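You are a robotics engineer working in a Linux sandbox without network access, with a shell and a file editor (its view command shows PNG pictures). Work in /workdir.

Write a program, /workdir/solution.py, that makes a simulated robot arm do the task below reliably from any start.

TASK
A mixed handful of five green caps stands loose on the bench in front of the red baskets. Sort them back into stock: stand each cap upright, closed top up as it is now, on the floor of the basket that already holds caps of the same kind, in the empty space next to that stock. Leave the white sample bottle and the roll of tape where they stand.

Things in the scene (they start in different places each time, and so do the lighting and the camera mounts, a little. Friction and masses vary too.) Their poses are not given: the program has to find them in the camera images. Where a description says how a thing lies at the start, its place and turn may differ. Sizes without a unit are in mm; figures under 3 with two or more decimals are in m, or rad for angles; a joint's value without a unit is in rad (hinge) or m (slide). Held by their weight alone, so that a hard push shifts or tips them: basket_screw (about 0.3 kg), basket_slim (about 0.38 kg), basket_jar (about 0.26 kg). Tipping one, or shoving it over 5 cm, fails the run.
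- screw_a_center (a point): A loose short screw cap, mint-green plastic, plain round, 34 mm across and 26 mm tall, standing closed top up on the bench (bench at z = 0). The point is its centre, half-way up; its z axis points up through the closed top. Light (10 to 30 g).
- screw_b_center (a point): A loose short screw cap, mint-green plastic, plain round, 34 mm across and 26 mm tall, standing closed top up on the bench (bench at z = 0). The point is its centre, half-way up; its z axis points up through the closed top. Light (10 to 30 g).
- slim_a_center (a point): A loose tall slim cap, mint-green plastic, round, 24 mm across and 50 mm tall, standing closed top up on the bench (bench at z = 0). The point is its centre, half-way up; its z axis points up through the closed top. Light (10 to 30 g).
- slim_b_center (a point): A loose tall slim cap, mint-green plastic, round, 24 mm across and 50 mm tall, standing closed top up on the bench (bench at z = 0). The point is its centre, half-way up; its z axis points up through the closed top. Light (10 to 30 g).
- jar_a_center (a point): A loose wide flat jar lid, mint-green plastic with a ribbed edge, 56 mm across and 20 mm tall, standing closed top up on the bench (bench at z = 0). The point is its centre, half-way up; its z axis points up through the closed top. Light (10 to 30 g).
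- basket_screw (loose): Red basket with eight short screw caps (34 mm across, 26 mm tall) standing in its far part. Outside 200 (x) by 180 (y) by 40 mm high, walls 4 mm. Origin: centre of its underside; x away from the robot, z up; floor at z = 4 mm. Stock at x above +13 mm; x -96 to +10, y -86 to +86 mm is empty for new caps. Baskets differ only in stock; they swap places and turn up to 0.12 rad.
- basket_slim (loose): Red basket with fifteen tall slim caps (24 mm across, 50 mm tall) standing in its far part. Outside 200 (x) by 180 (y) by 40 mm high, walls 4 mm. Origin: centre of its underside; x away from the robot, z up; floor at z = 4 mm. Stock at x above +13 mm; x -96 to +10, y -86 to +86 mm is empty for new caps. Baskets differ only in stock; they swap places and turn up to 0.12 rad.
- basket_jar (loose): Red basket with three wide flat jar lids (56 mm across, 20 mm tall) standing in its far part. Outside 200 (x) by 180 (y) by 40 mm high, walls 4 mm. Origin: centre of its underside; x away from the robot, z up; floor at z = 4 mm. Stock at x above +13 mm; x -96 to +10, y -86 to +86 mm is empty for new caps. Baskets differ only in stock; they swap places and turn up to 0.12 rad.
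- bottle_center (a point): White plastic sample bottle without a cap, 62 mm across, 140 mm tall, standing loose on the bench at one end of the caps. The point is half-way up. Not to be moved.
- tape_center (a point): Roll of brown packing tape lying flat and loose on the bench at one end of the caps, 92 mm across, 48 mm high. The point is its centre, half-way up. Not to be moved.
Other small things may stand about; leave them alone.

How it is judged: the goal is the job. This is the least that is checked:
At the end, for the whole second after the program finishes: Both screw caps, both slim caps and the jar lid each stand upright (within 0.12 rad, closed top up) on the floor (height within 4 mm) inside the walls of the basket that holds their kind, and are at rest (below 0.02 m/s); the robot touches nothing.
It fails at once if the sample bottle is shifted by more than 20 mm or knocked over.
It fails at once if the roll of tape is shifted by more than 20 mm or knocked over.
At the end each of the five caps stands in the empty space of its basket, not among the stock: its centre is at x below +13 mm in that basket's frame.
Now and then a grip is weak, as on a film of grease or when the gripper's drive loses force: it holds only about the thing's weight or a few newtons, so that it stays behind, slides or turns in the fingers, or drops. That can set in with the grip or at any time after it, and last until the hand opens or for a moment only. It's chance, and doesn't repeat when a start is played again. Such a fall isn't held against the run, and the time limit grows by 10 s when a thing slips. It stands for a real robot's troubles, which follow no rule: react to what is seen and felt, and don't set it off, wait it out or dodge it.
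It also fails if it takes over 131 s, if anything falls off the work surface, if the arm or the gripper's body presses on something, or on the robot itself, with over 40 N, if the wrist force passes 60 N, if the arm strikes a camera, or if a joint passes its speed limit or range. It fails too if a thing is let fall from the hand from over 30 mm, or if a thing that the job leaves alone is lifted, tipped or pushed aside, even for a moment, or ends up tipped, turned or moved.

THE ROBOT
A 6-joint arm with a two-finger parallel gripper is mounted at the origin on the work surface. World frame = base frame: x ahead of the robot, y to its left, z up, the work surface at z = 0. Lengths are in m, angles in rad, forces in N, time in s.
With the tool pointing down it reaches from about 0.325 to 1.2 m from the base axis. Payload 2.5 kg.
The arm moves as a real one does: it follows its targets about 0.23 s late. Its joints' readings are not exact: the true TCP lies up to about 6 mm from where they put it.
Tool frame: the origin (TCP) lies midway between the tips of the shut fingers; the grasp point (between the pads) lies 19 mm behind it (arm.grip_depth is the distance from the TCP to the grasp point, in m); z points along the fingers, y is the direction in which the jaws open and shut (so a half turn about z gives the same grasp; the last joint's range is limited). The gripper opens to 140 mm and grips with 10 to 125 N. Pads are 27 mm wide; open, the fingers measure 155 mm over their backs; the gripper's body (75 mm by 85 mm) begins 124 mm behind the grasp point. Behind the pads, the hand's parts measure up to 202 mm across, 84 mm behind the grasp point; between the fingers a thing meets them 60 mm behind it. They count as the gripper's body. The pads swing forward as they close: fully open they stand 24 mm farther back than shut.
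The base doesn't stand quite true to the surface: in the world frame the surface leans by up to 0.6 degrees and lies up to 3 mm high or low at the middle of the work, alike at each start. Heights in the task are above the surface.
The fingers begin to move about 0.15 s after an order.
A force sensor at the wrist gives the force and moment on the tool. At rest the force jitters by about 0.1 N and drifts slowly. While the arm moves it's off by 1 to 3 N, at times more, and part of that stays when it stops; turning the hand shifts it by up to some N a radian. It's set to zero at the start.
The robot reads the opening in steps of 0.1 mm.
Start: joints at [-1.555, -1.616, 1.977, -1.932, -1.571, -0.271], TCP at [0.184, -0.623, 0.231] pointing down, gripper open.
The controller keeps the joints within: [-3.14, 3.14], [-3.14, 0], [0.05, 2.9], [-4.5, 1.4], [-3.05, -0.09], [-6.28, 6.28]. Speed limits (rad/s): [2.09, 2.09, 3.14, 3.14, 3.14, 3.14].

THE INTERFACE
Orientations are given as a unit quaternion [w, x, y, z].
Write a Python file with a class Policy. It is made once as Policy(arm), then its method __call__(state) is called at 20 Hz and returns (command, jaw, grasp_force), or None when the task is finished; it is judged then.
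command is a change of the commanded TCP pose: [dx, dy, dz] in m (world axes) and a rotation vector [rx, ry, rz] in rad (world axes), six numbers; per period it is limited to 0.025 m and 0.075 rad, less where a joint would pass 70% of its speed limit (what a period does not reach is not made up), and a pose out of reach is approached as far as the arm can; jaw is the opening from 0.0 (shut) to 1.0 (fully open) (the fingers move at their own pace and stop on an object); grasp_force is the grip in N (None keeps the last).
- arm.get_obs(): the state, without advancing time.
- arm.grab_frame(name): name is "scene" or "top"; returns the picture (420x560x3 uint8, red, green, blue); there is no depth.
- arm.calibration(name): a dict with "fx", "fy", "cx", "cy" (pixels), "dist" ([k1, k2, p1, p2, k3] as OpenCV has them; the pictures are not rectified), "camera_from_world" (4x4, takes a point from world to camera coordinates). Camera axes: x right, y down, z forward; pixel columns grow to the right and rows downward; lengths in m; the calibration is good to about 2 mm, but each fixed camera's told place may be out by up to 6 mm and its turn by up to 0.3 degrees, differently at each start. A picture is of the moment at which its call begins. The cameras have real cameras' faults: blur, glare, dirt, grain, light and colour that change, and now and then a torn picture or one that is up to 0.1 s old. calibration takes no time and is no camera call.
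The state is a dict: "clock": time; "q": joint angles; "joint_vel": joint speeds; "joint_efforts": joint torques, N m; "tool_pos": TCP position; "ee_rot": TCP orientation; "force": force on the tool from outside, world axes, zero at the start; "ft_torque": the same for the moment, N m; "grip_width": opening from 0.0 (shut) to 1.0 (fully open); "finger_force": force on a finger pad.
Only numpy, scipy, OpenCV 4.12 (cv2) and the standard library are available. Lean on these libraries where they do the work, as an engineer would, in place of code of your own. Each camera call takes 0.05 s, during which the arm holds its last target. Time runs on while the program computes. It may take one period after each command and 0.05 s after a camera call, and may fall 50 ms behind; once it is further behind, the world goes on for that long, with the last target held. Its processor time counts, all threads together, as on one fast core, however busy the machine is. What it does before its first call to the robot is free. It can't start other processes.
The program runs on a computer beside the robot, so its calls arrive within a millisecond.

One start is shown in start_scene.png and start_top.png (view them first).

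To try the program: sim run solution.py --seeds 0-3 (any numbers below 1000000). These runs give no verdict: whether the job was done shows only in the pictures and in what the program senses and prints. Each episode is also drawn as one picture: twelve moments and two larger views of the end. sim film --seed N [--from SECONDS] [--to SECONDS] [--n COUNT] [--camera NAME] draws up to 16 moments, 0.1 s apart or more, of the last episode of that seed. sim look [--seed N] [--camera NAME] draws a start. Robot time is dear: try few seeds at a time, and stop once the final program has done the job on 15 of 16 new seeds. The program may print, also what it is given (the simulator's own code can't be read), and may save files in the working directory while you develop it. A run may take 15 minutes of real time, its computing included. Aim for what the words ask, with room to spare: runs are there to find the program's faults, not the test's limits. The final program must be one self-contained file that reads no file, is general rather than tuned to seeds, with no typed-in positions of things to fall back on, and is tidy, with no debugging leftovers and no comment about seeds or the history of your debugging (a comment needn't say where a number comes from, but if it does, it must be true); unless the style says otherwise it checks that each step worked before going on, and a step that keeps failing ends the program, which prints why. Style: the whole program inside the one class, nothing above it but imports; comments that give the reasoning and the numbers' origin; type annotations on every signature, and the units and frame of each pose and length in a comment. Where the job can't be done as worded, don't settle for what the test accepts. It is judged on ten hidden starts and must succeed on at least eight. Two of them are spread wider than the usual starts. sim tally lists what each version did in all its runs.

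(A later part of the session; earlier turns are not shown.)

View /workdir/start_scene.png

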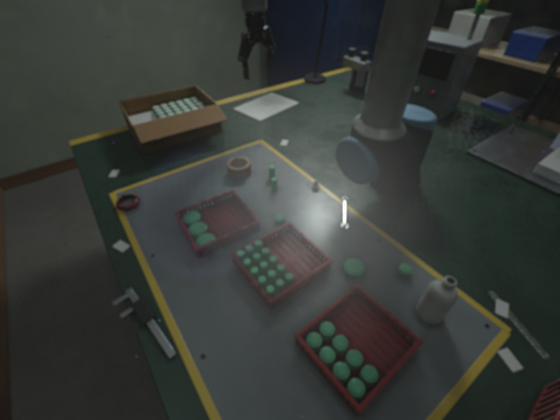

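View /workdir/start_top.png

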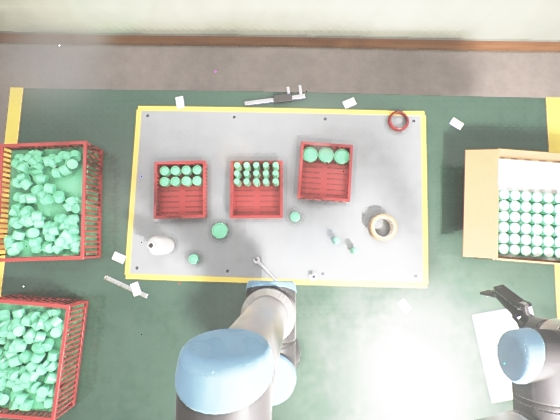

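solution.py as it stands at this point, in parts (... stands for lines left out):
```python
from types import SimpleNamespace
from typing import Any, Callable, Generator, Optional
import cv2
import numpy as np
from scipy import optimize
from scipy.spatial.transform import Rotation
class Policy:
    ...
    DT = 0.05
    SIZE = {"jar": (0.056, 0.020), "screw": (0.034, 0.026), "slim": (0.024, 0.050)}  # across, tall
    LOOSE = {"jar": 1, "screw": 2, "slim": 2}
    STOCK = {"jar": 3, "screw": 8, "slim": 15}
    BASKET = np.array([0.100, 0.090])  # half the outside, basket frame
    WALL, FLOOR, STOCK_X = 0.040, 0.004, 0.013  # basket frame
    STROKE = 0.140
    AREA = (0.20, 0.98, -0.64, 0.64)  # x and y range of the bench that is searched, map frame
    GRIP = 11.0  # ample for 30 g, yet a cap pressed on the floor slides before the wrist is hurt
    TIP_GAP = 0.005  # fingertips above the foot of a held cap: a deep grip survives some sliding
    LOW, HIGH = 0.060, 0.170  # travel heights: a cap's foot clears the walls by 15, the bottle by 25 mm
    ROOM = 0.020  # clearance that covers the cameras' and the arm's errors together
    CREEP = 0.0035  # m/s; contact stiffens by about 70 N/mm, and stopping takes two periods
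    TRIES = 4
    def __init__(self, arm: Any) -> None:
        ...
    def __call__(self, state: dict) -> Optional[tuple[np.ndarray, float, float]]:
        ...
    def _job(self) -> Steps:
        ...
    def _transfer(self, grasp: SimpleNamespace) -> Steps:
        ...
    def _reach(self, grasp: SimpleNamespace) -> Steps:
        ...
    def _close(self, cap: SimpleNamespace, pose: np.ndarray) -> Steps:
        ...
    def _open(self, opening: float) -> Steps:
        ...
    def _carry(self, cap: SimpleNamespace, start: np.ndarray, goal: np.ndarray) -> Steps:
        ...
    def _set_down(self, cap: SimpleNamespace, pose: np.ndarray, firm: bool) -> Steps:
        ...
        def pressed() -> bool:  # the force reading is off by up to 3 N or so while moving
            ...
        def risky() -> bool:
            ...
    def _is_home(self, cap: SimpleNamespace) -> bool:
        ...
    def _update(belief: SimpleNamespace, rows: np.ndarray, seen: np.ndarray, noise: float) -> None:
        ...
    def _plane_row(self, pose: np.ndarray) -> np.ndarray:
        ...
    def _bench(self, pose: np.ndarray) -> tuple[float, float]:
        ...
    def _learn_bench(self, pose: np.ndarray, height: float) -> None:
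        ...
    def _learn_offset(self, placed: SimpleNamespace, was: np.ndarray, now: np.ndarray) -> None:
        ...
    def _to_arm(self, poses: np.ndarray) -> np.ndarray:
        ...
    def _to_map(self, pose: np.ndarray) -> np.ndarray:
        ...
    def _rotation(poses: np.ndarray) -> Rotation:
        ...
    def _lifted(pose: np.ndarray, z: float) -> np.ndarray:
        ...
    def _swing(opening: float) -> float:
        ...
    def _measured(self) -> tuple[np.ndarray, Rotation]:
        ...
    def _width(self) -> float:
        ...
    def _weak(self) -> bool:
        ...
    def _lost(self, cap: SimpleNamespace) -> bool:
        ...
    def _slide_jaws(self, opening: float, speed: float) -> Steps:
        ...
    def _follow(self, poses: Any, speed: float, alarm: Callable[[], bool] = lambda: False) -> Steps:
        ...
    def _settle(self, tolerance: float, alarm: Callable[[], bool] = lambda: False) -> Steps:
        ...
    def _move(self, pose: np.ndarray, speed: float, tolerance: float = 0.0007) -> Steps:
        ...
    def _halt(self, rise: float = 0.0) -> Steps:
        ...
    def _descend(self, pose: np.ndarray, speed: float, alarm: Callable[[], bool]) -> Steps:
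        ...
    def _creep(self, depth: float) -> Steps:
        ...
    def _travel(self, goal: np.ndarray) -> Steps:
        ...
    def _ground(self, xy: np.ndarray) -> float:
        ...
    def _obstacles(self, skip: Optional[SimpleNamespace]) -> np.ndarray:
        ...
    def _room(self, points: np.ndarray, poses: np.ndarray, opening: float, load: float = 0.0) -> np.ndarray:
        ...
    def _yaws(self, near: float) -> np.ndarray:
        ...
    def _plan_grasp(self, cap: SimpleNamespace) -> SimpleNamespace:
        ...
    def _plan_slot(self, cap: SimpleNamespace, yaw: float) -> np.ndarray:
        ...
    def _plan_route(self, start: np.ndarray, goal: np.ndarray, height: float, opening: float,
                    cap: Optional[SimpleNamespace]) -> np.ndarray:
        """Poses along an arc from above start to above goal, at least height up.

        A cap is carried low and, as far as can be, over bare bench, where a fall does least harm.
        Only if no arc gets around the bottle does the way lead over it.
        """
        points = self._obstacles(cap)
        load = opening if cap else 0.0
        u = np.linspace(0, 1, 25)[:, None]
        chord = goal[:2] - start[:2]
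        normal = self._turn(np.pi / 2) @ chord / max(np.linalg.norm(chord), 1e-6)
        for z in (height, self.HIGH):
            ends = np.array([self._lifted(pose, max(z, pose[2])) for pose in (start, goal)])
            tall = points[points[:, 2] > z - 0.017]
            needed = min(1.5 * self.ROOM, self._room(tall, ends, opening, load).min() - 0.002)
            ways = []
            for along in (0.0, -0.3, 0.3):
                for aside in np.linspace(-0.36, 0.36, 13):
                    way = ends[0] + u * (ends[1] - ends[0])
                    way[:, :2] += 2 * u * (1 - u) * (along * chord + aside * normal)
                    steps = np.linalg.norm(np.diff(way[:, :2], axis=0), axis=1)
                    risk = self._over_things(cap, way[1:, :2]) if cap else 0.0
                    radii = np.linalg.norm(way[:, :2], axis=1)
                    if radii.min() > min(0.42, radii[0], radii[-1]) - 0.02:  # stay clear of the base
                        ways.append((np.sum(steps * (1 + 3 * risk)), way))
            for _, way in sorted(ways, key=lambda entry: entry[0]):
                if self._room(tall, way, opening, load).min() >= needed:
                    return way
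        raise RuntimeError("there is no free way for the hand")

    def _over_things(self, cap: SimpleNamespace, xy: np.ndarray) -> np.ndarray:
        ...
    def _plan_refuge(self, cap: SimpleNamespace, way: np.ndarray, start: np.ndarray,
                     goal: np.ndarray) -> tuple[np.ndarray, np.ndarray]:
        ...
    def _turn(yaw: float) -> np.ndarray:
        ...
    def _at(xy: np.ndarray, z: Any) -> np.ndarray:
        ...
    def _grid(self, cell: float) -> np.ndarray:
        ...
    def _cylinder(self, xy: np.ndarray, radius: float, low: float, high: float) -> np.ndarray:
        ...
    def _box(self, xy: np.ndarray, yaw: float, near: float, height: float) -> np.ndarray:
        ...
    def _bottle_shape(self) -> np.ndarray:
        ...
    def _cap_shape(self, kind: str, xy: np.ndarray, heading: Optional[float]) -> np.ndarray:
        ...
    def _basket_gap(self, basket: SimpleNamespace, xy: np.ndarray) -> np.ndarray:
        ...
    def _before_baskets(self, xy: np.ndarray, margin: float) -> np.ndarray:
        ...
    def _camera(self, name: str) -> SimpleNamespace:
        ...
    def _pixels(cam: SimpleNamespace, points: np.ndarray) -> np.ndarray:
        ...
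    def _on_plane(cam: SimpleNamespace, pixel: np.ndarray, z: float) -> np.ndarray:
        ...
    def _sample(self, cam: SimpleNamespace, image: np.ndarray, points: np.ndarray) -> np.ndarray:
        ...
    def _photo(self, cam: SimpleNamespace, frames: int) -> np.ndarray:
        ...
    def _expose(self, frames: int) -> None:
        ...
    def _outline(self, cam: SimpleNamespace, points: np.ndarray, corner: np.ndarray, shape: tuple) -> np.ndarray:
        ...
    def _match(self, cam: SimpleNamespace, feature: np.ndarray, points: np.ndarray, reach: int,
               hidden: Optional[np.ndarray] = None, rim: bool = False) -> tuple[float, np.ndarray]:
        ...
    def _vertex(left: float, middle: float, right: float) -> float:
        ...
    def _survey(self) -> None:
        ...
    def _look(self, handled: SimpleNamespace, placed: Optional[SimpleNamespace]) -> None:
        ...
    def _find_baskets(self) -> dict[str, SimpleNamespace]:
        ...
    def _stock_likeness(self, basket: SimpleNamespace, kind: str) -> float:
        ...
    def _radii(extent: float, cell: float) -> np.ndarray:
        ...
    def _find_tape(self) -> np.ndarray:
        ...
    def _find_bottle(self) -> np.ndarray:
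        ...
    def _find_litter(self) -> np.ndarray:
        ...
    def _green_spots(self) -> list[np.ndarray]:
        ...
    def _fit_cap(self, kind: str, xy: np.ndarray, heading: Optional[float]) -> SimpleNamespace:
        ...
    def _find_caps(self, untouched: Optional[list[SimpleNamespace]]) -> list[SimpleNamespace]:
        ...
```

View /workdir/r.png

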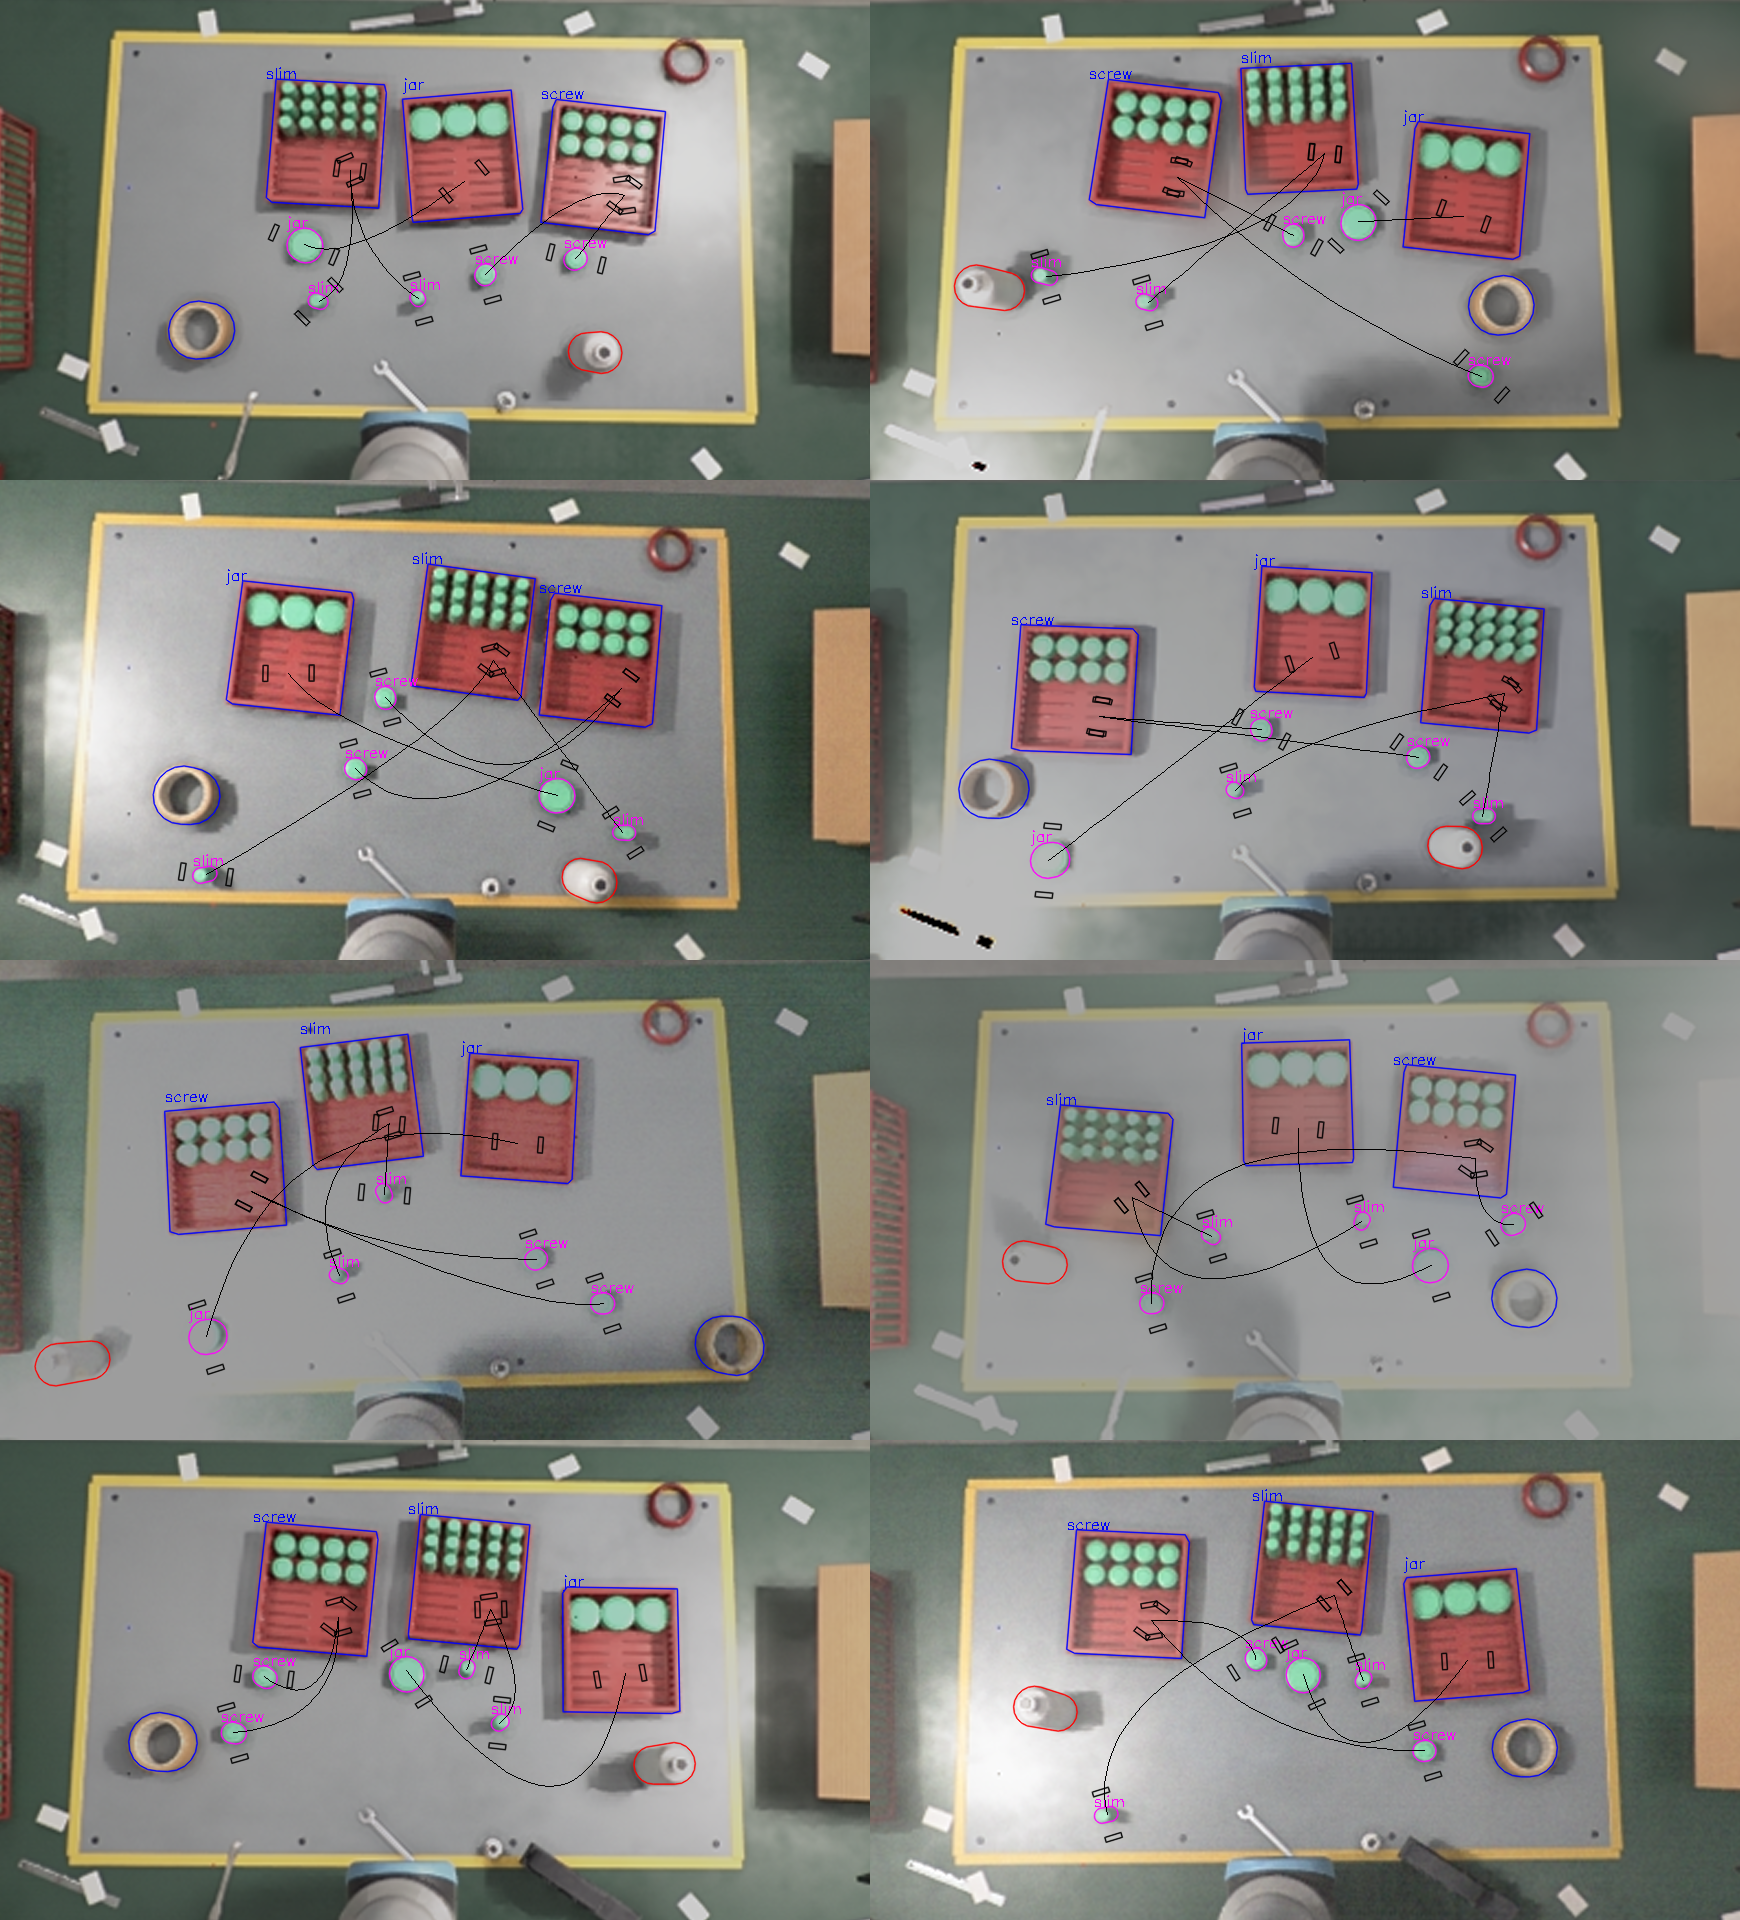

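```bash
cd /workdir; python3 - <<'E'
s=open('solution.py').read()
s=s.replace("for z in (height, self.HIGH):","for z in (height, height + 0.015, self.HIGH):").replace("min(1.5 * self.ROOM,","min(self.ROOM + 0.005,")
open('solution.py','w').write(s)
E
cat > wrap.txt <<'E'


import pickle, zlib
Base = Policy
class Policy(Base):
    def __init__(s, arm):
        s.tag = '%08x' % zlib.crc32(np.asarray(arm.calibration('top')['camera_from_world']).tobytes())
        s.f = open('/workdir/data/log_%s.txt' % s.tag, 'w'); s.nlook = 0; s.frames = {}
        class A:
            get_obs = staticmethod(arm.get_obs); calibration = staticmethod(arm.calibration)
            def grab_frame(_, n):
                f = arm.grab_frame(n); s.frames.setdefault(n, []).append(f); return f
        print('tag', s.tag); np.set_printoptions(precision=4, suppress=True)
        super().__init__(A())
    def dump(s, name):
        d = dict(s.frames); d['cal'] = {n: s.arm.calibration(n) for n in ('top', 'scene')}; d['st'] = s.state
        pickle.dump(d, open('/workdir/data/s%s_%s.pkl' % (s.tag, name), 'wb')); s.frames = {}
    def _survey(s):
        try: super()._survey()
        finally: s.dump(0)
        print('survey', [(c.kind, c.xy.round(3), round(c.score, 2)) for c in s.caps], 'off', s.offset.mean * 1000)
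    def _look(s, *a):
        s.nlook += 1
        try: super()._look(*a)
        finally: s.dump(s.nlook)
        print(' %.1f look' % s.state['clock'], [(c.kind, round(c.score, 2), 'H' if s._is_home(c) else '-' if c.heading is None else 'LY') for c in s.caps], 'off', (s.offset.mean * 1000).round(1), 'plane', (s.plane.mean * 1000).round(1))
    def __call__(s, st):
        g = s.job; names = []
        while g is not None and hasattr(g, 'gi_code'): names.append(g.gi_code.co_name); g = g.gi_yieldfrom
        s.f.write(' '.join('%.4f' % x for x in np.r_[st['clock'], s.pose, st['tool_pos'], st['force'], st['grip_width'] * .14, st['finger_force']]) + ' ' + '/'.join(names[1:]) + '\n'); s.f.flush()
        return super().__call__(st)
E
cat > dev.sh <<'E'
cat solution.py wrap.txt $2 > dev.py; sim run dev.py --seeds $1
E
sh dev.sh 9-12
```

```text
seed 9: ran (74.93 s, 0.57 s of it while the program computed)
  peaks (forces smoothed over 0.04 s; joint_speed as a share of its limit): {'wrist_N': 18.47, 'joint_speed': 0.49}
  printed:
    tag 9a4ec591
    survey [('screw', array([ 0.372, -0.303]), 0.97), ('screw', array([ 0.447, -0.198]), 0.96), ('slim', array([0.428, 0.124]), 0.93), ('slim', array([0.56 , 0.048]), 0.92), ('jar', array([0.335, 0.339]), 0.8)] off [-4.1532  1.1413]
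     16.8 look [('jar', 0.97, 'H'), ('screw', 0.96, '-'), ('screw', 0.96, '-'), ('slim', 0.93, '-'), ('slim', 0.91, '-')] off [-0.8  1.2] plane [ 6.5 -3.   2.7]
     31.8 look [('jar', 0.97, 'H'), ('screw', 0.95, '-'), ('screw', 0.94, 'H'), ('slim', 0.92, '-'), ('slim', 0.92, '-')] off [-1.8  1.9] plane [ 6.5 -3.2  2.5]
    35.9 s: weak grip on the screw cap
     50.2 look [('jar', 0.96, 'H'), ('screw', 0.94, 'H'), ('slim', 0.93, '-'), ('slim', 0.92, '-'), ('screw', 0.91, 'H')] off [-2.3  1.8] plane [ 5.5 -7.  -0.5]
     62.2 look [('jar', 0.97, 'H'), ('screw', 0.94, 'H'), ('slim', 0.94, 'H'), ('slim', 0.91, '-'), ('screw', 0.91, 'H')] off [-2.5  1.8] plane [ 5.8 -5.6 -0.6]
     73.3 look [('jar', 0.97, 'H'), ('slim', 0.94, 'H'), ('screw', 0.94, 'H'), ('slim', 0.93, 'H'), ('screw', 0.91, 'H')] off [-2.5  1.3] plane [ 5.9 -4.9 -0.6]
    73.3 s: all five caps are seen standing in their baskets
seed 10: ran (78.08 s, 0.42 s of it while the program computed)
  peaks (forces smoothed over 0.04 s; joint_speed as a share of its limit): {'wrist_N': 12.31, 'joint_speed': 0.55}
  printed:
    tag 021156f8
    survey [('screw', array([0.461, 0.084]), 0.98), ('jar', array([ 0.481, -0.209]), 0.97), ('slim', array([0.428, 0.178]), 0.96), ('screw', array([ 0.542, -0.152]), 0.93), ('slim', array([ 0.544, -0.083]), 0.92)] off [-1.5508  0.0817]
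     14.0 look [('screw', 0.98, '-'), ('jar', 0.97, 'H'), ('slim', 0.96, '-'), ('screw', 0.94, '-'), ('slim', 0.92, '-')] off [ 1.6 -3.6] plane [ 5.  -2.9 -3.1]
    18.8 s: weak grip on the screw cap
     27.1 look [('screw', 0.98, '-'), ('jar', 0.97, 'H'), ('slim', 0.96, '-'), ('screw', 0.94, '-'), ('slim', 0.91, '-')] off [ 1.6 -3.6] plane [ 5.  -2.9 -3.1]
    27.1 s: the screw cap is not in its place yet
     40.2 look [('screw', 0.98, '-'), ('slim', 0.97, '-'), ('jar', 0.97, 'H'), ('slim', 0.96, '-'), ('screw', 0.96, 'H')] off [ 1.8 -3.3] plane [ 6.4 -1.2  1.4]
     50.9 look [('screw', 0.98, '-'), ('jar', 0.97, 'H'), ('slim', 0.96, '-'), ('screw', 0.96, 'H'), ('slim', 0.95, 'H')] off [ 2.5 -2.6] plane [ 6.4 -1.   1.4]
     62.7 look [('screw', 0.98, '-'), ('jar', 0.97, 'H'), ('screw', 0.95, 'H'), ('slim', 0.95, 'H'), ('slim', 0.95, 'H')] off [ 2.6 -2.6] plane [ 6.4 -1.2  1.3]
     76.5 look [('jar', 0.97, 'H'), ('screw', 0.96, 'H'), ('slim', 0.95, 'H'), ('slim', 0.95, 'H'), ('screw', 0.95, 'H')] off [ 2.4 -2.6] plane [ 5.9 -0.7 -1.9]
    76.5 s: all five caps are seen standing in their baskets
seed 11: ran (66.68 s, 0.53 s of it while the program computed)
  peaks (forces smoothed over 0.04 s; joint_speed as a share of its limit): {'wrist_N': 10.3, 'joint_speed': 0.59}
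  printed:
    tag 522c330d
    survey [('slim', array([ 0.5  , -0.113]), 0.97), ('screw', array([ 0.494, -0.362]), 0.96), ('slim', array([0.477, 0.135]), 0.96), ('screw', array([0.369, 0.233]), 0.95), ('jar', array([ 0.427, -0.225]), 0.9)] off [-0.1095 -2.1865]
     14.5 look [('jar', 0.97, 'H'), ('screw', 0.97, '-'), ('slim', 0.96, '-'), ('screw', 0.95, '-'), ('slim', 0.93, '-')] off [3.5 1.1] plane [ 5.9 -0.2 -1.9]
     29.7 look [('screw', 0.97, '-'), ('jar', 0.96, 'H'), ('slim', 0.96, '-'), ('slim', 0.96, '-'), ('screw', 0.92, 'H')] off [5.8 0.1] plane [ 6.3 -3.2  1.6]
     41.5 look [('jar', 0.96, 'H'), ('screw', 0.94, '-'), ('slim', 0.93, '-'), ('screw', 0.92, 'H'), ('slim', 0.85, 'H')] off [5.9 0.2] plane [ 6.4 -2.9  2. ]
     54.7 look [('screw', 0.97, '-'), ('jar', 0.95, 'H'), ('screw', 0.93, 'H'), ('slim', 0.92, 'H'), ('slim', 0.87, 'H')] off [6.9 0.4] plane [ 6.5 -2.5  2.6]
     65.1 look [('jar', 0.96, 'H'), ('screw', 0.93, 'H'), ('screw', 0.91, 'H'), ('slim', 0.9, 'H'), ('slim', 0.88, 'H')] off [7.1 0.1] plane [ 6.5 -2.7  2.7]
    65.1 s: all five caps are seen standing in their baskets
seed 12: ran (68.55 s, 0.45 s of it while the program computed)
  peaks (forces smoothed over 0.04 s; joint_speed as a share of its limit): {'wrist_N': 9.16, 'joint_speed': 0.5}
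  printed:
    tag 310663d4
    survey [('screw', array([0.448, 0.287]), 0.98), ('screw', array([0.54, 0.24]), 0.98), ('jar', array([0.546, 0.009]), 0.98), ('slim', array([ 0.466, -0.142]), 0.96), ('slim', array([ 0.553, -0.089]), 0.95)] off [-0.7513 -2.5246]
     15.1 look [('screw', 0.98, '-'), ('screw', 0.98, '-'), ('jar', 0.96, 'H'), ('slim', 0.95, '-'), ('slim', 0.94, '-')] off [ 0.9 -4.5] plane [ 6.2 -1.1 -0. ]
    22.1 s: weak grip on the screw cap
     33.4 look [('screw', 0.98, '-'), ('jar', 0.96, 'H'), ('screw', 0.96, 'H'), ('slim', 0.95, '-'), ('slim', 0.94, '-')] off [ 2.  -4.8] plane [ 6.4 -3.7  1.5]
     45.5 look [('screw', 0.96, 'H'), ('jar', 0.96, 'H'), ('screw', 0.95, 'H'), ('slim', 0.95, '-'), ('slim', 0.94, '-')] off [ 2.6 -4.3] plane [ 6.5 -3.3  1.6]
     56.3 look [('screw', 0.96, 'H'), ('jar', 0.96, 'H'), ('screw', 0.95, 'H'), ('slim', 0.94, '-'), ('slim', 0.89, 'H')] off [ 2.7 -4.3] plane [ 6.5 -2.8  1.5]
     67.0 look [('jar', 0.96, 'H'), ('screw', 0.96, 'H'), ('screw', 0.95, 'H'), ('slim', 0.89, 'H'), ('slim', 0.89, 'H')] off [ 2.7 -4.3] plane [ 6.6 -2.6  1.4]
    67.0 s: all five caps are seen standing in their baskets
seed 9 drawn, picture: /workdir/pics/film_28_9.png
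seed 10 drawn, picture: /workdir/pics/film_28_10.png
seed 11 drawn, picture: /workdir/pics/film_28_11.png
seed 12 drawn, picture: /workdir/pics/film_28_12.png
4 run
```

```bash
cd /workdir; cat > ph.py <<'E'
import sys
a,b=(float(sys.argv[2]),float(sys.argv[3])) if len(sys.argv)>2 else (0,999)
full=len(sys.argv)>4;last=None
for l in open('data/log_%s.txt'%sys.argv[1]):
    v=l.split();n=v[14] if len(v)>14 else ''
    if a<=float(v[0])<=b and (full or n!=last): print(v[0],'cmd z',v[3],'tilt',v[5],'pos',*v[6:9],'fz',v[11],'w',v[12],'ff',v[13],n)
    last=n
E
python3 ph.py 021156f8 0 28; python3 ph.py 021156f8 18.6 21 f;  python3 ph.py 021156f8 62 77 | grep -A3 -B3 creep
```

View /workdir/pics/film_28_9.png

```text
0.0000 cmd z 0.2312 tilt 0.0000 pos 0.1839 -0.6235 0.2312 fz 0.0000 w 0.1400 ff 0.0000 
0.9750 cmd z 0.2312 tilt 0.0000 pos 0.1839 -0.6235 0.2312 fz -0.0665 w 0.1400 ff 0.0000 _transfer/_reach/_travel/_follow
2.4750 cmd z 0.0850 tilt 0.0000 pos 0.4480 -0.2325 0.0958 fz 0.9861 w 0.1000 ff 0.0000 _transfer/_reach/_travel/_settle
2.6250 cmd z 0.0850 tilt 0.0000 pos 0.4688 -0.2166 0.0886 fz -0.3682 w 0.1000 ff 0.0000 _transfer/_reach/_settle
2.8250 cmd z 0.0834 tilt 0.0000 pos 0.4770 -0.2102 0.0857 fz -0.3861 w 0.1000 ff 0.0000 _transfer/_reach/_move/_follow
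3.5250 cmd z 0.0011 tilt -0.0000 pos 0.4793 -0.2089 0.0166 fz -1.3308 w 0.1000 ff 0.0000 _transfer/_reach/_move/_settle
3.9750 cmd z 0.0009 tilt -0.0000 pos 0.4790 -0.2087 0.0015 fz 0.1769 w 0.1000 ff 0.0000 _transfer/_reach/_creep
5.7750 cmd z -0.0003 tilt -0.0000 pos 0.4792 -0.2088 -0.0044 fz 13.2285 w 0.1000 ff 6.5978 _transfer/_reach/_creep/_halt
5.8250 cmd z 0.0085 tilt -0.0000 pos 0.4791 -0.2087 -0.0042 fz 1.2436 w 0.1000 ff 0.9519 _transfer/_reach/_move/_follow
5.8750 cmd z 0.0085 tilt -0.0000 pos 0.4789 -0.2086 -0.0031 fz -1.5003 w 0.1000 ff 0.0000 _transfer/_reach/_move/_settle
6.2250 cmd z 0.0085 tilt -0.0000 pos 0.4791 -0.2087 0.0075 fz -0.2388 w 0.1000 ff 0.0000 _transfer/_close/_move/_follow
6.2750 cmd z 0.0085 tilt -0.0000 pos 0.4791 -0.2087 0.0079 fz -0.0985 w 0.1000 ff 0.0000 _transfer/_close/_slide_jaws
6.8250 cmd z 0.0085 tilt -0.0000 pos 0.4791 -0.2087 0.0085 fz 0.0084 w 0.0577 ff 0.0000 _transfer/_close
6.9250 cmd z 0.0101 tilt 0.0000 pos 0.4792 -0.2088 0.0086 fz 1.5792 w 0.0552 ff 11.0145 _transfer/_carry/_follow
8.7250 cmd z 0.0664 tilt 0.0000 pos 0.5763 -0.3323 0.0667 fz -0.6486 w 0.0552 ff 11.0639 _transfer/_carry/_settle
9.0250 cmd z 0.0654 tilt 0.0000 pos 0.5817 -0.3531 0.0664 fz 0.1115 w 0.0552 ff 11.0670 _transfer/_carry/_set_down/_descend/_follow
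9.6750 cmd z 0.0160 tilt 0.0000 pos 0.5823 -0.3553 0.0263 fz -0.8533 w 0.0552 ff 11.0706 _transfer/_carry/_set_down/_descend/_settle
10.0750 cmd z 0.0158 tilt 0.0000 pos 0.5823 -0.3553 0.0164 fz -0.1375 w 0.0552 ff 11.0718 _transfer/_carry/_set_down/_creep
11.3250 cmd z 0.0164 tilt 0.0000 pos 0.5824 -0.3555 0.0124 fz 4.5417 w 0.0552 ff 11.3748 _transfer/_carry/_set_down/_creep/_halt
11.3750 cmd z 0.0129 tilt 0.0000 pos 0.5824 -0.3555 0.0126 fz -0.3162 w 0.0552 ff 11.0790 _transfer/_carry/_set_down/_move/_follow
11.4250 cmd z 0.0129 tilt 0.0000 pos 0.5823 -0.3553 0.0129 fz 0.1911 w 0.0552 ff 11.0689 _transfer/_carry/_open/_slide_jaws
11.6250 cmd z 0.0129 tilt 0.0000 pos 0.5823 -0.3553 0.0131 fz 0.2458 w 0.0615 ff 0.0000 _transfer/_carry/_open
11.7750 cmd z 0.0161 tilt 0.0000 pos 0.5823 -0.3554 0.0130 fz 0.1863 w 0.0680 ff 0.0000 _travel/_follow
12.2250 cmd z 0.0911 tilt 0.0000 pos 0.5828 -0.3559 0.0648 fz 1.7057 w 0.0680 ff 0.0000 _travel/_settle
12.3250 cmd z 0.0920 tilt 0.0000 pos 0.5829 -0.3559 0.0785 fz 1.0514 w 0.0680 ff 0.0000 _travel/_follow
13.9250 cmd z 0.2312 tilt 0.0000 pos 0.2197 -0.6240 0.2226 fz 0.0229 w 0.0680 ff 0.0000 _travel/_settle
14.3750 cmd z 0.2312 tilt 0.0000 pos 0.1848 -0.6235 0.2310 fz -0.1591 w 0.0680 ff 0.0000 _transfer/_reach/_travel/_follow
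16.0250 cmd z 0.0906 tilt 0.0000 pos 0.5170 -0.1836 0.1001 fz 1.2651 w 0.0780 ff 0.0000 _transfer/_reach/_travel/_settle
16.1750 cmd z 0.0906 tilt 0.0000 pos 0.5350 -0.1647 0.0937 fz -0.2702 w 0.0780 ff 0.0000 _transfer/_reach/_settle
16.3250 cmd z 0.0891 tilt 0.0000 pos 0.5412 -0.1582 0.0915 fz -0.1311 w 0.0780 ff 0.0000 _transfer/_reach/_move/_follow
17.0250 cmd z 0.0100 tilt -0.0000 pos 0.5440 -0.1556 0.0249 fz -0.7681 w 0.0780 ff 0.0000 _transfer/_reach/_move/_settle
17.3750 cmd z 0.0100 tilt -0.0000 pos 0.5438 -0.1554 0.0109 fz 0.2422 w 0.0780 ff 0.0000 _transfer/_close/_move/_follow
17.4250 cmd z 0.0100 tilt -0.0000 pos 0.5438 -0.1554 0.0106 fz 0.2350 w 0.0780 ff 0.0000 _transfer/_close/_slide_jaws
17.9750 cmd z 0.0100 tilt -0.0000 pos 0.5438 -0.1554 0.0100 fz -0.1313 w 0.0356 ff 0.0000 _transfer/_close
18.0750 cmd z 0.0115 tilt 0.0000 pos 0.5439 -0.1554 0.0101 fz 0.9734 w 0.0333 ff 10.9290 _transfer/_carry/_follow
18.9250 cmd z 0.0806 tilt 0.0000 pos 0.5412 -0.1519 0.0775 fz 0.3653 w 0.0338 ff 1.1657 _transfer/_carry/_settle
19.0750 cmd z 0.0803 tilt 0.0000 pos 0.5423 -0.1534 0.0798 fz 0.1838 w 0.0329 ff 15.9501 _transfer/_carry/_set_down/_descend/_follow
21.3250 cmd z 0.0120 tilt -0.0000 pos 0.5437 -0.1554 0.0149 fz 0.2370 w 0.0329 ff 15.9504 _transfer/_carry/_set_down/_descend/_settle
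21.5250 cmd z 0.0211 tilt -0.0000 pos 0.5442 -0.1557 0.0131 fz 11.2129 w 0.0329 ff 16.8845 _transfer/_carry/_set_down/_descend/_halt
21.5750 cmd z 0.0211 tilt -0.0000 pos 0.5441 -0.1556 0.0134 fz -1.2385 w 0.0329 ff 16.0182 _transfer/_carry/_set_down/_descend/_settle
21.8750 cmd z 0.0209 tilt -0.0000 pos 0.5438 -0.1554 0.0200 fz -0.1612 w 0.0329 ff 16.0206 _transfer/_carry/_set_down/_creep
24.3750 cmd z 0.0172 tilt -0.0000 pos 0.5440 -0.1555 0.0132 fz 5.7830 w 0.0329 ff 16.4484 _transfer/_carry/_set_down/_creep/_halt
24.4250 cmd z 0.0137 tilt -0.0000 pos 0.5439 -0.1555 0.0133 fz 0.0619 w 0.0329 ff 16.0345 _transfer/_carry/_set_down/_move/_follow
24.4750 cmd z 0.0137 tilt -0.0000 pos 0.5438 -0.1554 0.0137 fz 0.1773 w 0.0329 ff 16.0205 _transfer/_carry/_open/_slide_jaws
24.6750 cmd z 0.0137 tilt -0.0000 pos 0.5438 -0.1554 0.0139 fz 0.2197 w 0.0393 ff 0.0000 _transfer/_carry/_open
24.8250 cmd z 0.0168 tilt 0.0000 pos 0.5438 -0.1554 0.0138 fz 0.1737 w 0.0460 ff 0.0000 _travel/_follow
25.2750 cmd z 0.0906 tilt 0.0000 pos 0.5445 -0.1558 0.0647 fz -0.1781 w 0.0460 ff 0.0000 _travel/_settle
25.3750 cmd z 0.0915 tilt 0.0000 pos 0.5445 -0.1558 0.0780 fz -0.1753 w 0.0460 ff 0.0000 _travel/_follow
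26.9750 cmd z 0.2312 tilt 0.0000 pos 0.2035 -0.5905 0.2229 fz 0.6960 w 0.0460 ff 0.0000 _travel/_settle
27.4250 cmd z 0.2312 tilt 0.0000 pos 0.1844 -0.6226 0.2310 fz -0.2329 w 0.0460 ff 0.0000 _transfer/_reach/_travel/_follow
18.6250 cmd z 0.0791 tilt 0.0000 pos 0.5441 -0.1556 0.0541 fz -1.7722 w 0.0333 ff 10.8194 _transfer/_carry/_follow
18.6750 cmd z 0.0806 tilt 0.0000 pos 0.5442 -0.1557 0.0605 fz -0.9735 w 0.0333 ff 10.8196 _transfer/_carry/_follow
18.7250 cmd z 0.0806 tilt 0.0000 pos 0.5443 -0.1557 0.0660 fz -0.3390 w 0.0333 ff 10.8743 _transfer/_carry/_follow
18.7750 cmd z 0.0806 tilt 0.0000 pos 0.5441 -0.1555 0.0704 fz -0.7275 w 0.0334 ff 8.5962 _transfer/_carry/_follow
18.8250 cmd z 0.0806 tilt 0.0000 pos 0.5436 -0.1549 0.0737 fz -0.8266 w 0.0338 ff 1.9032 _transfer/_carry/_follow
18.8750 cmd z 0.0806 tilt 0.0000 pos 0.5424 -0.1534 0.0760 fz 0.0325 w 0.0338 ff 1.2922 _transfer/_carry/_follow
18.9250 cmd z 0.0806 tilt 0.0000 pos 0.5412 -0.1519 0.0775 fz 0.3653 w 0.0338 ff 1.1657 _transfer/_carry/_settle
18.9750 cmd z 0.0806 tilt 0.0000 pos 0.5412 -0.1520 0.0785 fz -0.4071 w 0.0329 ff 15.9495 _transfer/_carry/_settle
19.0250 cmd z 0.0806 tilt 0.0000 pos 0.5417 -0.1527 0.0793 fz -0.2342 w 0.0329 ff 15.9501 _transfer/_carry/_settle
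19.0750 cmd z 0.0803 tilt 0.0000 pos 0.5423 -0.1534 0.0798 fz 0.1838 w 0.0329 ff 15.9501 _transfer/_carry/_set_down/_descend/_follow
19.1250 cmd z 0.0797 tilt 0.0000 pos 0.5428 -0.1540 0.0801 fz -0.3143 w 0.0329 ff 15.9498 _transfer/_carry/_set_down/_descend/_follow
19.1750 cmd z 0.0789 tilt 0.0000 pos 0.5431 -0.1545 0.0802 fz -0.2023 w 0.0329 ff 15.9504 _transfer/_carry/_set_down/_descend/_follow
19.2250 cmd z 0.0777 tilt 0.0000 pos 0.5433 -0.1548 0.0801 fz -0.1060 w 0.0329 ff 15.9501 _transfer/_carry/_set_down/_descend/_follow
19.2750 cmd z 0.0763 tilt 0.0000 pos 0.5435 -0.1550 0.0798 fz -0.0751 w 0.0329 ff 15.9500 _transfer/_carry/_set_down/_descend/_follow
19.3250 cmd z 0.0746 tilt 0.0000 pos 0.5436 -0.1551 0.0792 fz -0.0393 w 0.0329 ff 15.9501 _transfer/_carry/_set_down/_descend/_follow
19.3750 cmd z 0.0729 tilt 0.0000 pos 0.5437 -0.1552 0.0785 fz -0.1920 w 0.0329 ff 15.9502 _transfer/_carry/_set_down/_descend/_follow
19.4250 cmd z 0.0712 tilt 0.0000 pos 0.5437 -0.1553 0.0774 fz 0.3444 w 0.0329 ff 15.9506 _transfer/_carry/_set_down/_descend/_follow
19.4750 cmd z 0.0695 tilt 0.0000 pos 0.5438 -0.1553 0.0762 fz 1.0354 w 0.0329 ff 15.9506 _transfer/_carry/_set_down/_descend/_follow
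19.5250 cmd z 0.0677 tilt 0.0000 pos 0.5438 -0.1554 0.0748 fz 0.1940 w 0.0329 ff 15.9503 _transfer/_carry/_set_down/_descend/_follow
19.5750 cmd z 0.0660 tilt 0.0000 pos 0.5438 -0.1554 0.0733 fz 0.0572 w 0.0329 ff 15.9503 _transfer/_carry/_set_down/_descend/_follow
19.6250 cmd z 0.0643 tilt 0.0000 pos 0.5438 -0.1554 0.0717 fz -0.0440 w 0.0329 ff 15.9502 _transfer/_carry/_set_down/_descend/_follow
19.6750 cmd z 0.0626 tilt 0.0000 pos 0.5438 -0.1554 0.0701 fz 0.1346 w 0.0329 ff 15.9500 _transfer/_carry/_set_down/_descend/_follow
19.7250 cmd z 0.0609 tilt 0.0000 pos 0.5438 -0.1554 0.0684 fz -0.5960 w 0.0329 ff 15.9507 _transfer/_carry/_set_down/_descend/_follow
19.7750 cmd z 0.0592 tilt 0.0000 pos 0.5438 -0.1554 0.0668 fz 0.0627 w 0.0329 ff 15.9499 _transfer/_carry/_set_down/_descend/_follow
19.8250 cmd z 0.0574 tilt 0.0000 pos 0.5438 -0.1554 0.0650 fz 1.1038 w 0.0329 ff 15.9502 _transfer/_carry/_set_down/_descend/_follow
19.8750 cmd z 0.0557 tilt 0.0000 pos 0.5438 -0.1554 0.0633 fz 0.7988 w 0.0329 ff 15.9498 _transfer/_carry/_set_down/_descend/_follow
19.9250 cmd z 0.0540 tilt 0.0000 pos 0.5438 -0.1554 0.0617 fz -0.1695 w 0.0329 ff 15.9504 _transfer/_carry/_set_down/_descend/_follow
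19.9750 cmd z 0.0523 tilt 0.0000 pos 0.5438 -0.1554 0.0599 fz 0.4638 w 0.0329 ff 15.9503 _transfer/_carry/_set_down/_descend/_follow
20.0250 cmd z 0.0506 tilt 0.0000 pos 0.5438 -0.1554 0.0582 fz -0.0007 w 0.0329 ff 15.9503 _transfer/_carry/_set_down/_descend/_follow
20.0750 cmd z 0.0489 tilt 0.0000 pos 0.5438 -0.1554 0.0565 fz -0.8368 w 0.0329 ff 15.9504 _transfer/_carry/_set_down/_descend/_follow
20.1250 cmd z 0.0472 tilt 0.0000 pos 0.5438 -0.1554 0.0548 fz -0.5252 w 0.0329 ff 15.9498 _transfer/_carry/_set_down/_descend/_follow
20.1750 cmd z 0.0454 tilt 0.0000 pos 0.5438 -0.1554 0.0531 fz -0.6151 w 0.0329 ff 15.9503 _transfer/_carry/_set_down/_descend/_follow
20.2250 cmd z 0.0437 tilt 0.0000 pos 0.5438 -0.1554 0.0514 fz -0.0181 w 0.0329 ff 15.9503 _transfer/_carry/_set_down/_descend/_follow
20.2750 cmd z 0.0420 tilt 0.0000 pos 0.5438 -0.1554 0.0497 fz -0.4402 w 0.0329 ff 15.9508 _transfer/_carry/_set_down/_descend/_follow
20.3250 cmd z 0.0403 tilt 0.0000 pos 0.5438 -0.1554 0.0480 fz -0.5963 w 0.0329 ff 15.9507 _transfer/_carry/_set_down/_descend/_follow
20.3750 cmd z 0.0386 tilt 0.0000 pos 0.5438 -0.1554 0.0462 fz -0.7920 w 0.0329 ff 15.9501 _transfer/_carry/_set_down/_descend/_follow
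20.4250 cmd z 0.0369 tilt 0.0000 pos 0.5438 -0.1554 0.0445 fz 0.2641 w 0.0329 ff 15.9507 _transfer/_carry/_set_down/_descend/_follow
20.4750 cmd z 0.0351 tilt 0.0000 pos 0.5438 -0.1554 0.0428 fz 0.3748 w 0.0329 ff 15.9502 _transfer/_carry/_set_down/_descend/_follow
20.5250 cmd z 0.0334 tilt 0.0000 pos 0.5438 -0.1554 0.0411 fz 0.3556 w 0.0329 ff 15.9500 _transfer/_carry/_set_down/_descend/_follow
20.5750 cmd z 0.0317 tilt 0.0000 pos 0.5438 -0.1554 0.0394 fz 0.6903 w 0.0329 ff 15.9500 _transfer/_carry/_set_down/_descend/_follow
20.6250 cmd z 0.0300 tilt 0.0000 pos 0.5438 -0.1554 0.0377 fz 0.1016 w 0.0329 ff 15.9504 _transfer/_carry/_set_down/_descend/_follow
20.6750 cmd z 0.0283 tilt 0.0000 pos 0.5438 -0.1554 0.0359 fz -0.3542 w 0.0329 ff 15.9503 _transfer/_carry/_set_down/_descend/_follow
20.7250 cmd z 0.0266 tilt 0.0000 pos 0.5438 -0.1554 0.0342 fz -0.5573 w 0.0329 ff 15.9503 _transfer/_carry/_set_down/_descend/_follow
20.7750 cmd z 0.0249 tilt 0.0000 pos 0.5438 -0.1554 0.0325 fz -0.8705 w 0.0329 ff 15.9499 _transfer/_carry/_set_down/_descend/_follow
20.8250 cmd z 0.0231 tilt 0.0000 pos 0.5438 -0.1554 0.0308 fz -0.2422 w 0.0329 ff 15.9502 _transfer/_carry/_set_down/_descend/_follow
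20.8750 cmd z 0.0214 tilt 0.0000 pos 0.5438 -0.1554 0.0291 fz -0.1152 w 0.0329 ff 15.9499 _transfer/_carry/_set_down/_descend/_follow
20.9250 cmd z 0.0197 tilt 0.0000 pos 0.5438 -0.1554 0.0274 fz -0.3347 w 0.0329 ff 15.9503 _transfer/_carry/_set_down/_descend/_follow
20.9750 cmd z 0.0180 tilt 0.0000 pos 0.5438 -0.1554 0.0256 fz 0.0194 w 0.0329 ff 15.9509 _transfer/_carry/_set_down/_descend/_follow
69.2750 cmd z 0.0669 tilt 0.0000 pos 0.5351 0.3720 0.0678 fz -0.6734 w 0.0333 ff 9.2412 _transfer/_carry/_settle
69.5750 cmd z 0.0659 tilt 0.0000 pos 0.5520 0.3878 0.0670 fz 0.1474 w 0.0333 ff 9.2420 _transfer/_carry/_set_down/_descend/_follow
70.2250 cmd z 0.0173 tilt 0.0000 pos 0.5537 0.3894 0.0275 fz 0.1351 w 0.0333 ff 9.2428 _transfer/_carry/_set_down/_descend/_settle
70.6250 cmd z 0.0171 tilt 0.0000 pos 0.5537 0.3894 0.0177 fz -0.0782 w 0.0333 ff 9.2426 _transfer/_carry/_set_down/_creep
72.6250 cmd z 0.0153 tilt 0.0000 pos 0.5540 0.3896 0.0112 fz 5.3931 w 0.0336 ff 9.7527 _transfer/_carry/_set_down/_creep/_halt
72.6750 cmd z 0.0118 tilt 0.0000 pos 0.5540 0.3895 0.0114 fz -0.3510 w 0.0336 ff 7.0329 _transfer/_carry/_set_down/_move/_follow
72.7250 cmd z 0.0118 tilt 0.0000 pos 0.5538 0.3895 0.0117 fz 0.1191 w 0.0336 ff 6.9589 _transfer/_carry/_open/_slide_jaws
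72.9250 cmd z 0.0118 tilt 0.0000 pos 0.5538 0.3895 0.0119 fz 0.4733 w 0.0396 ff 0.0000 _transfer/_carry/_open
```

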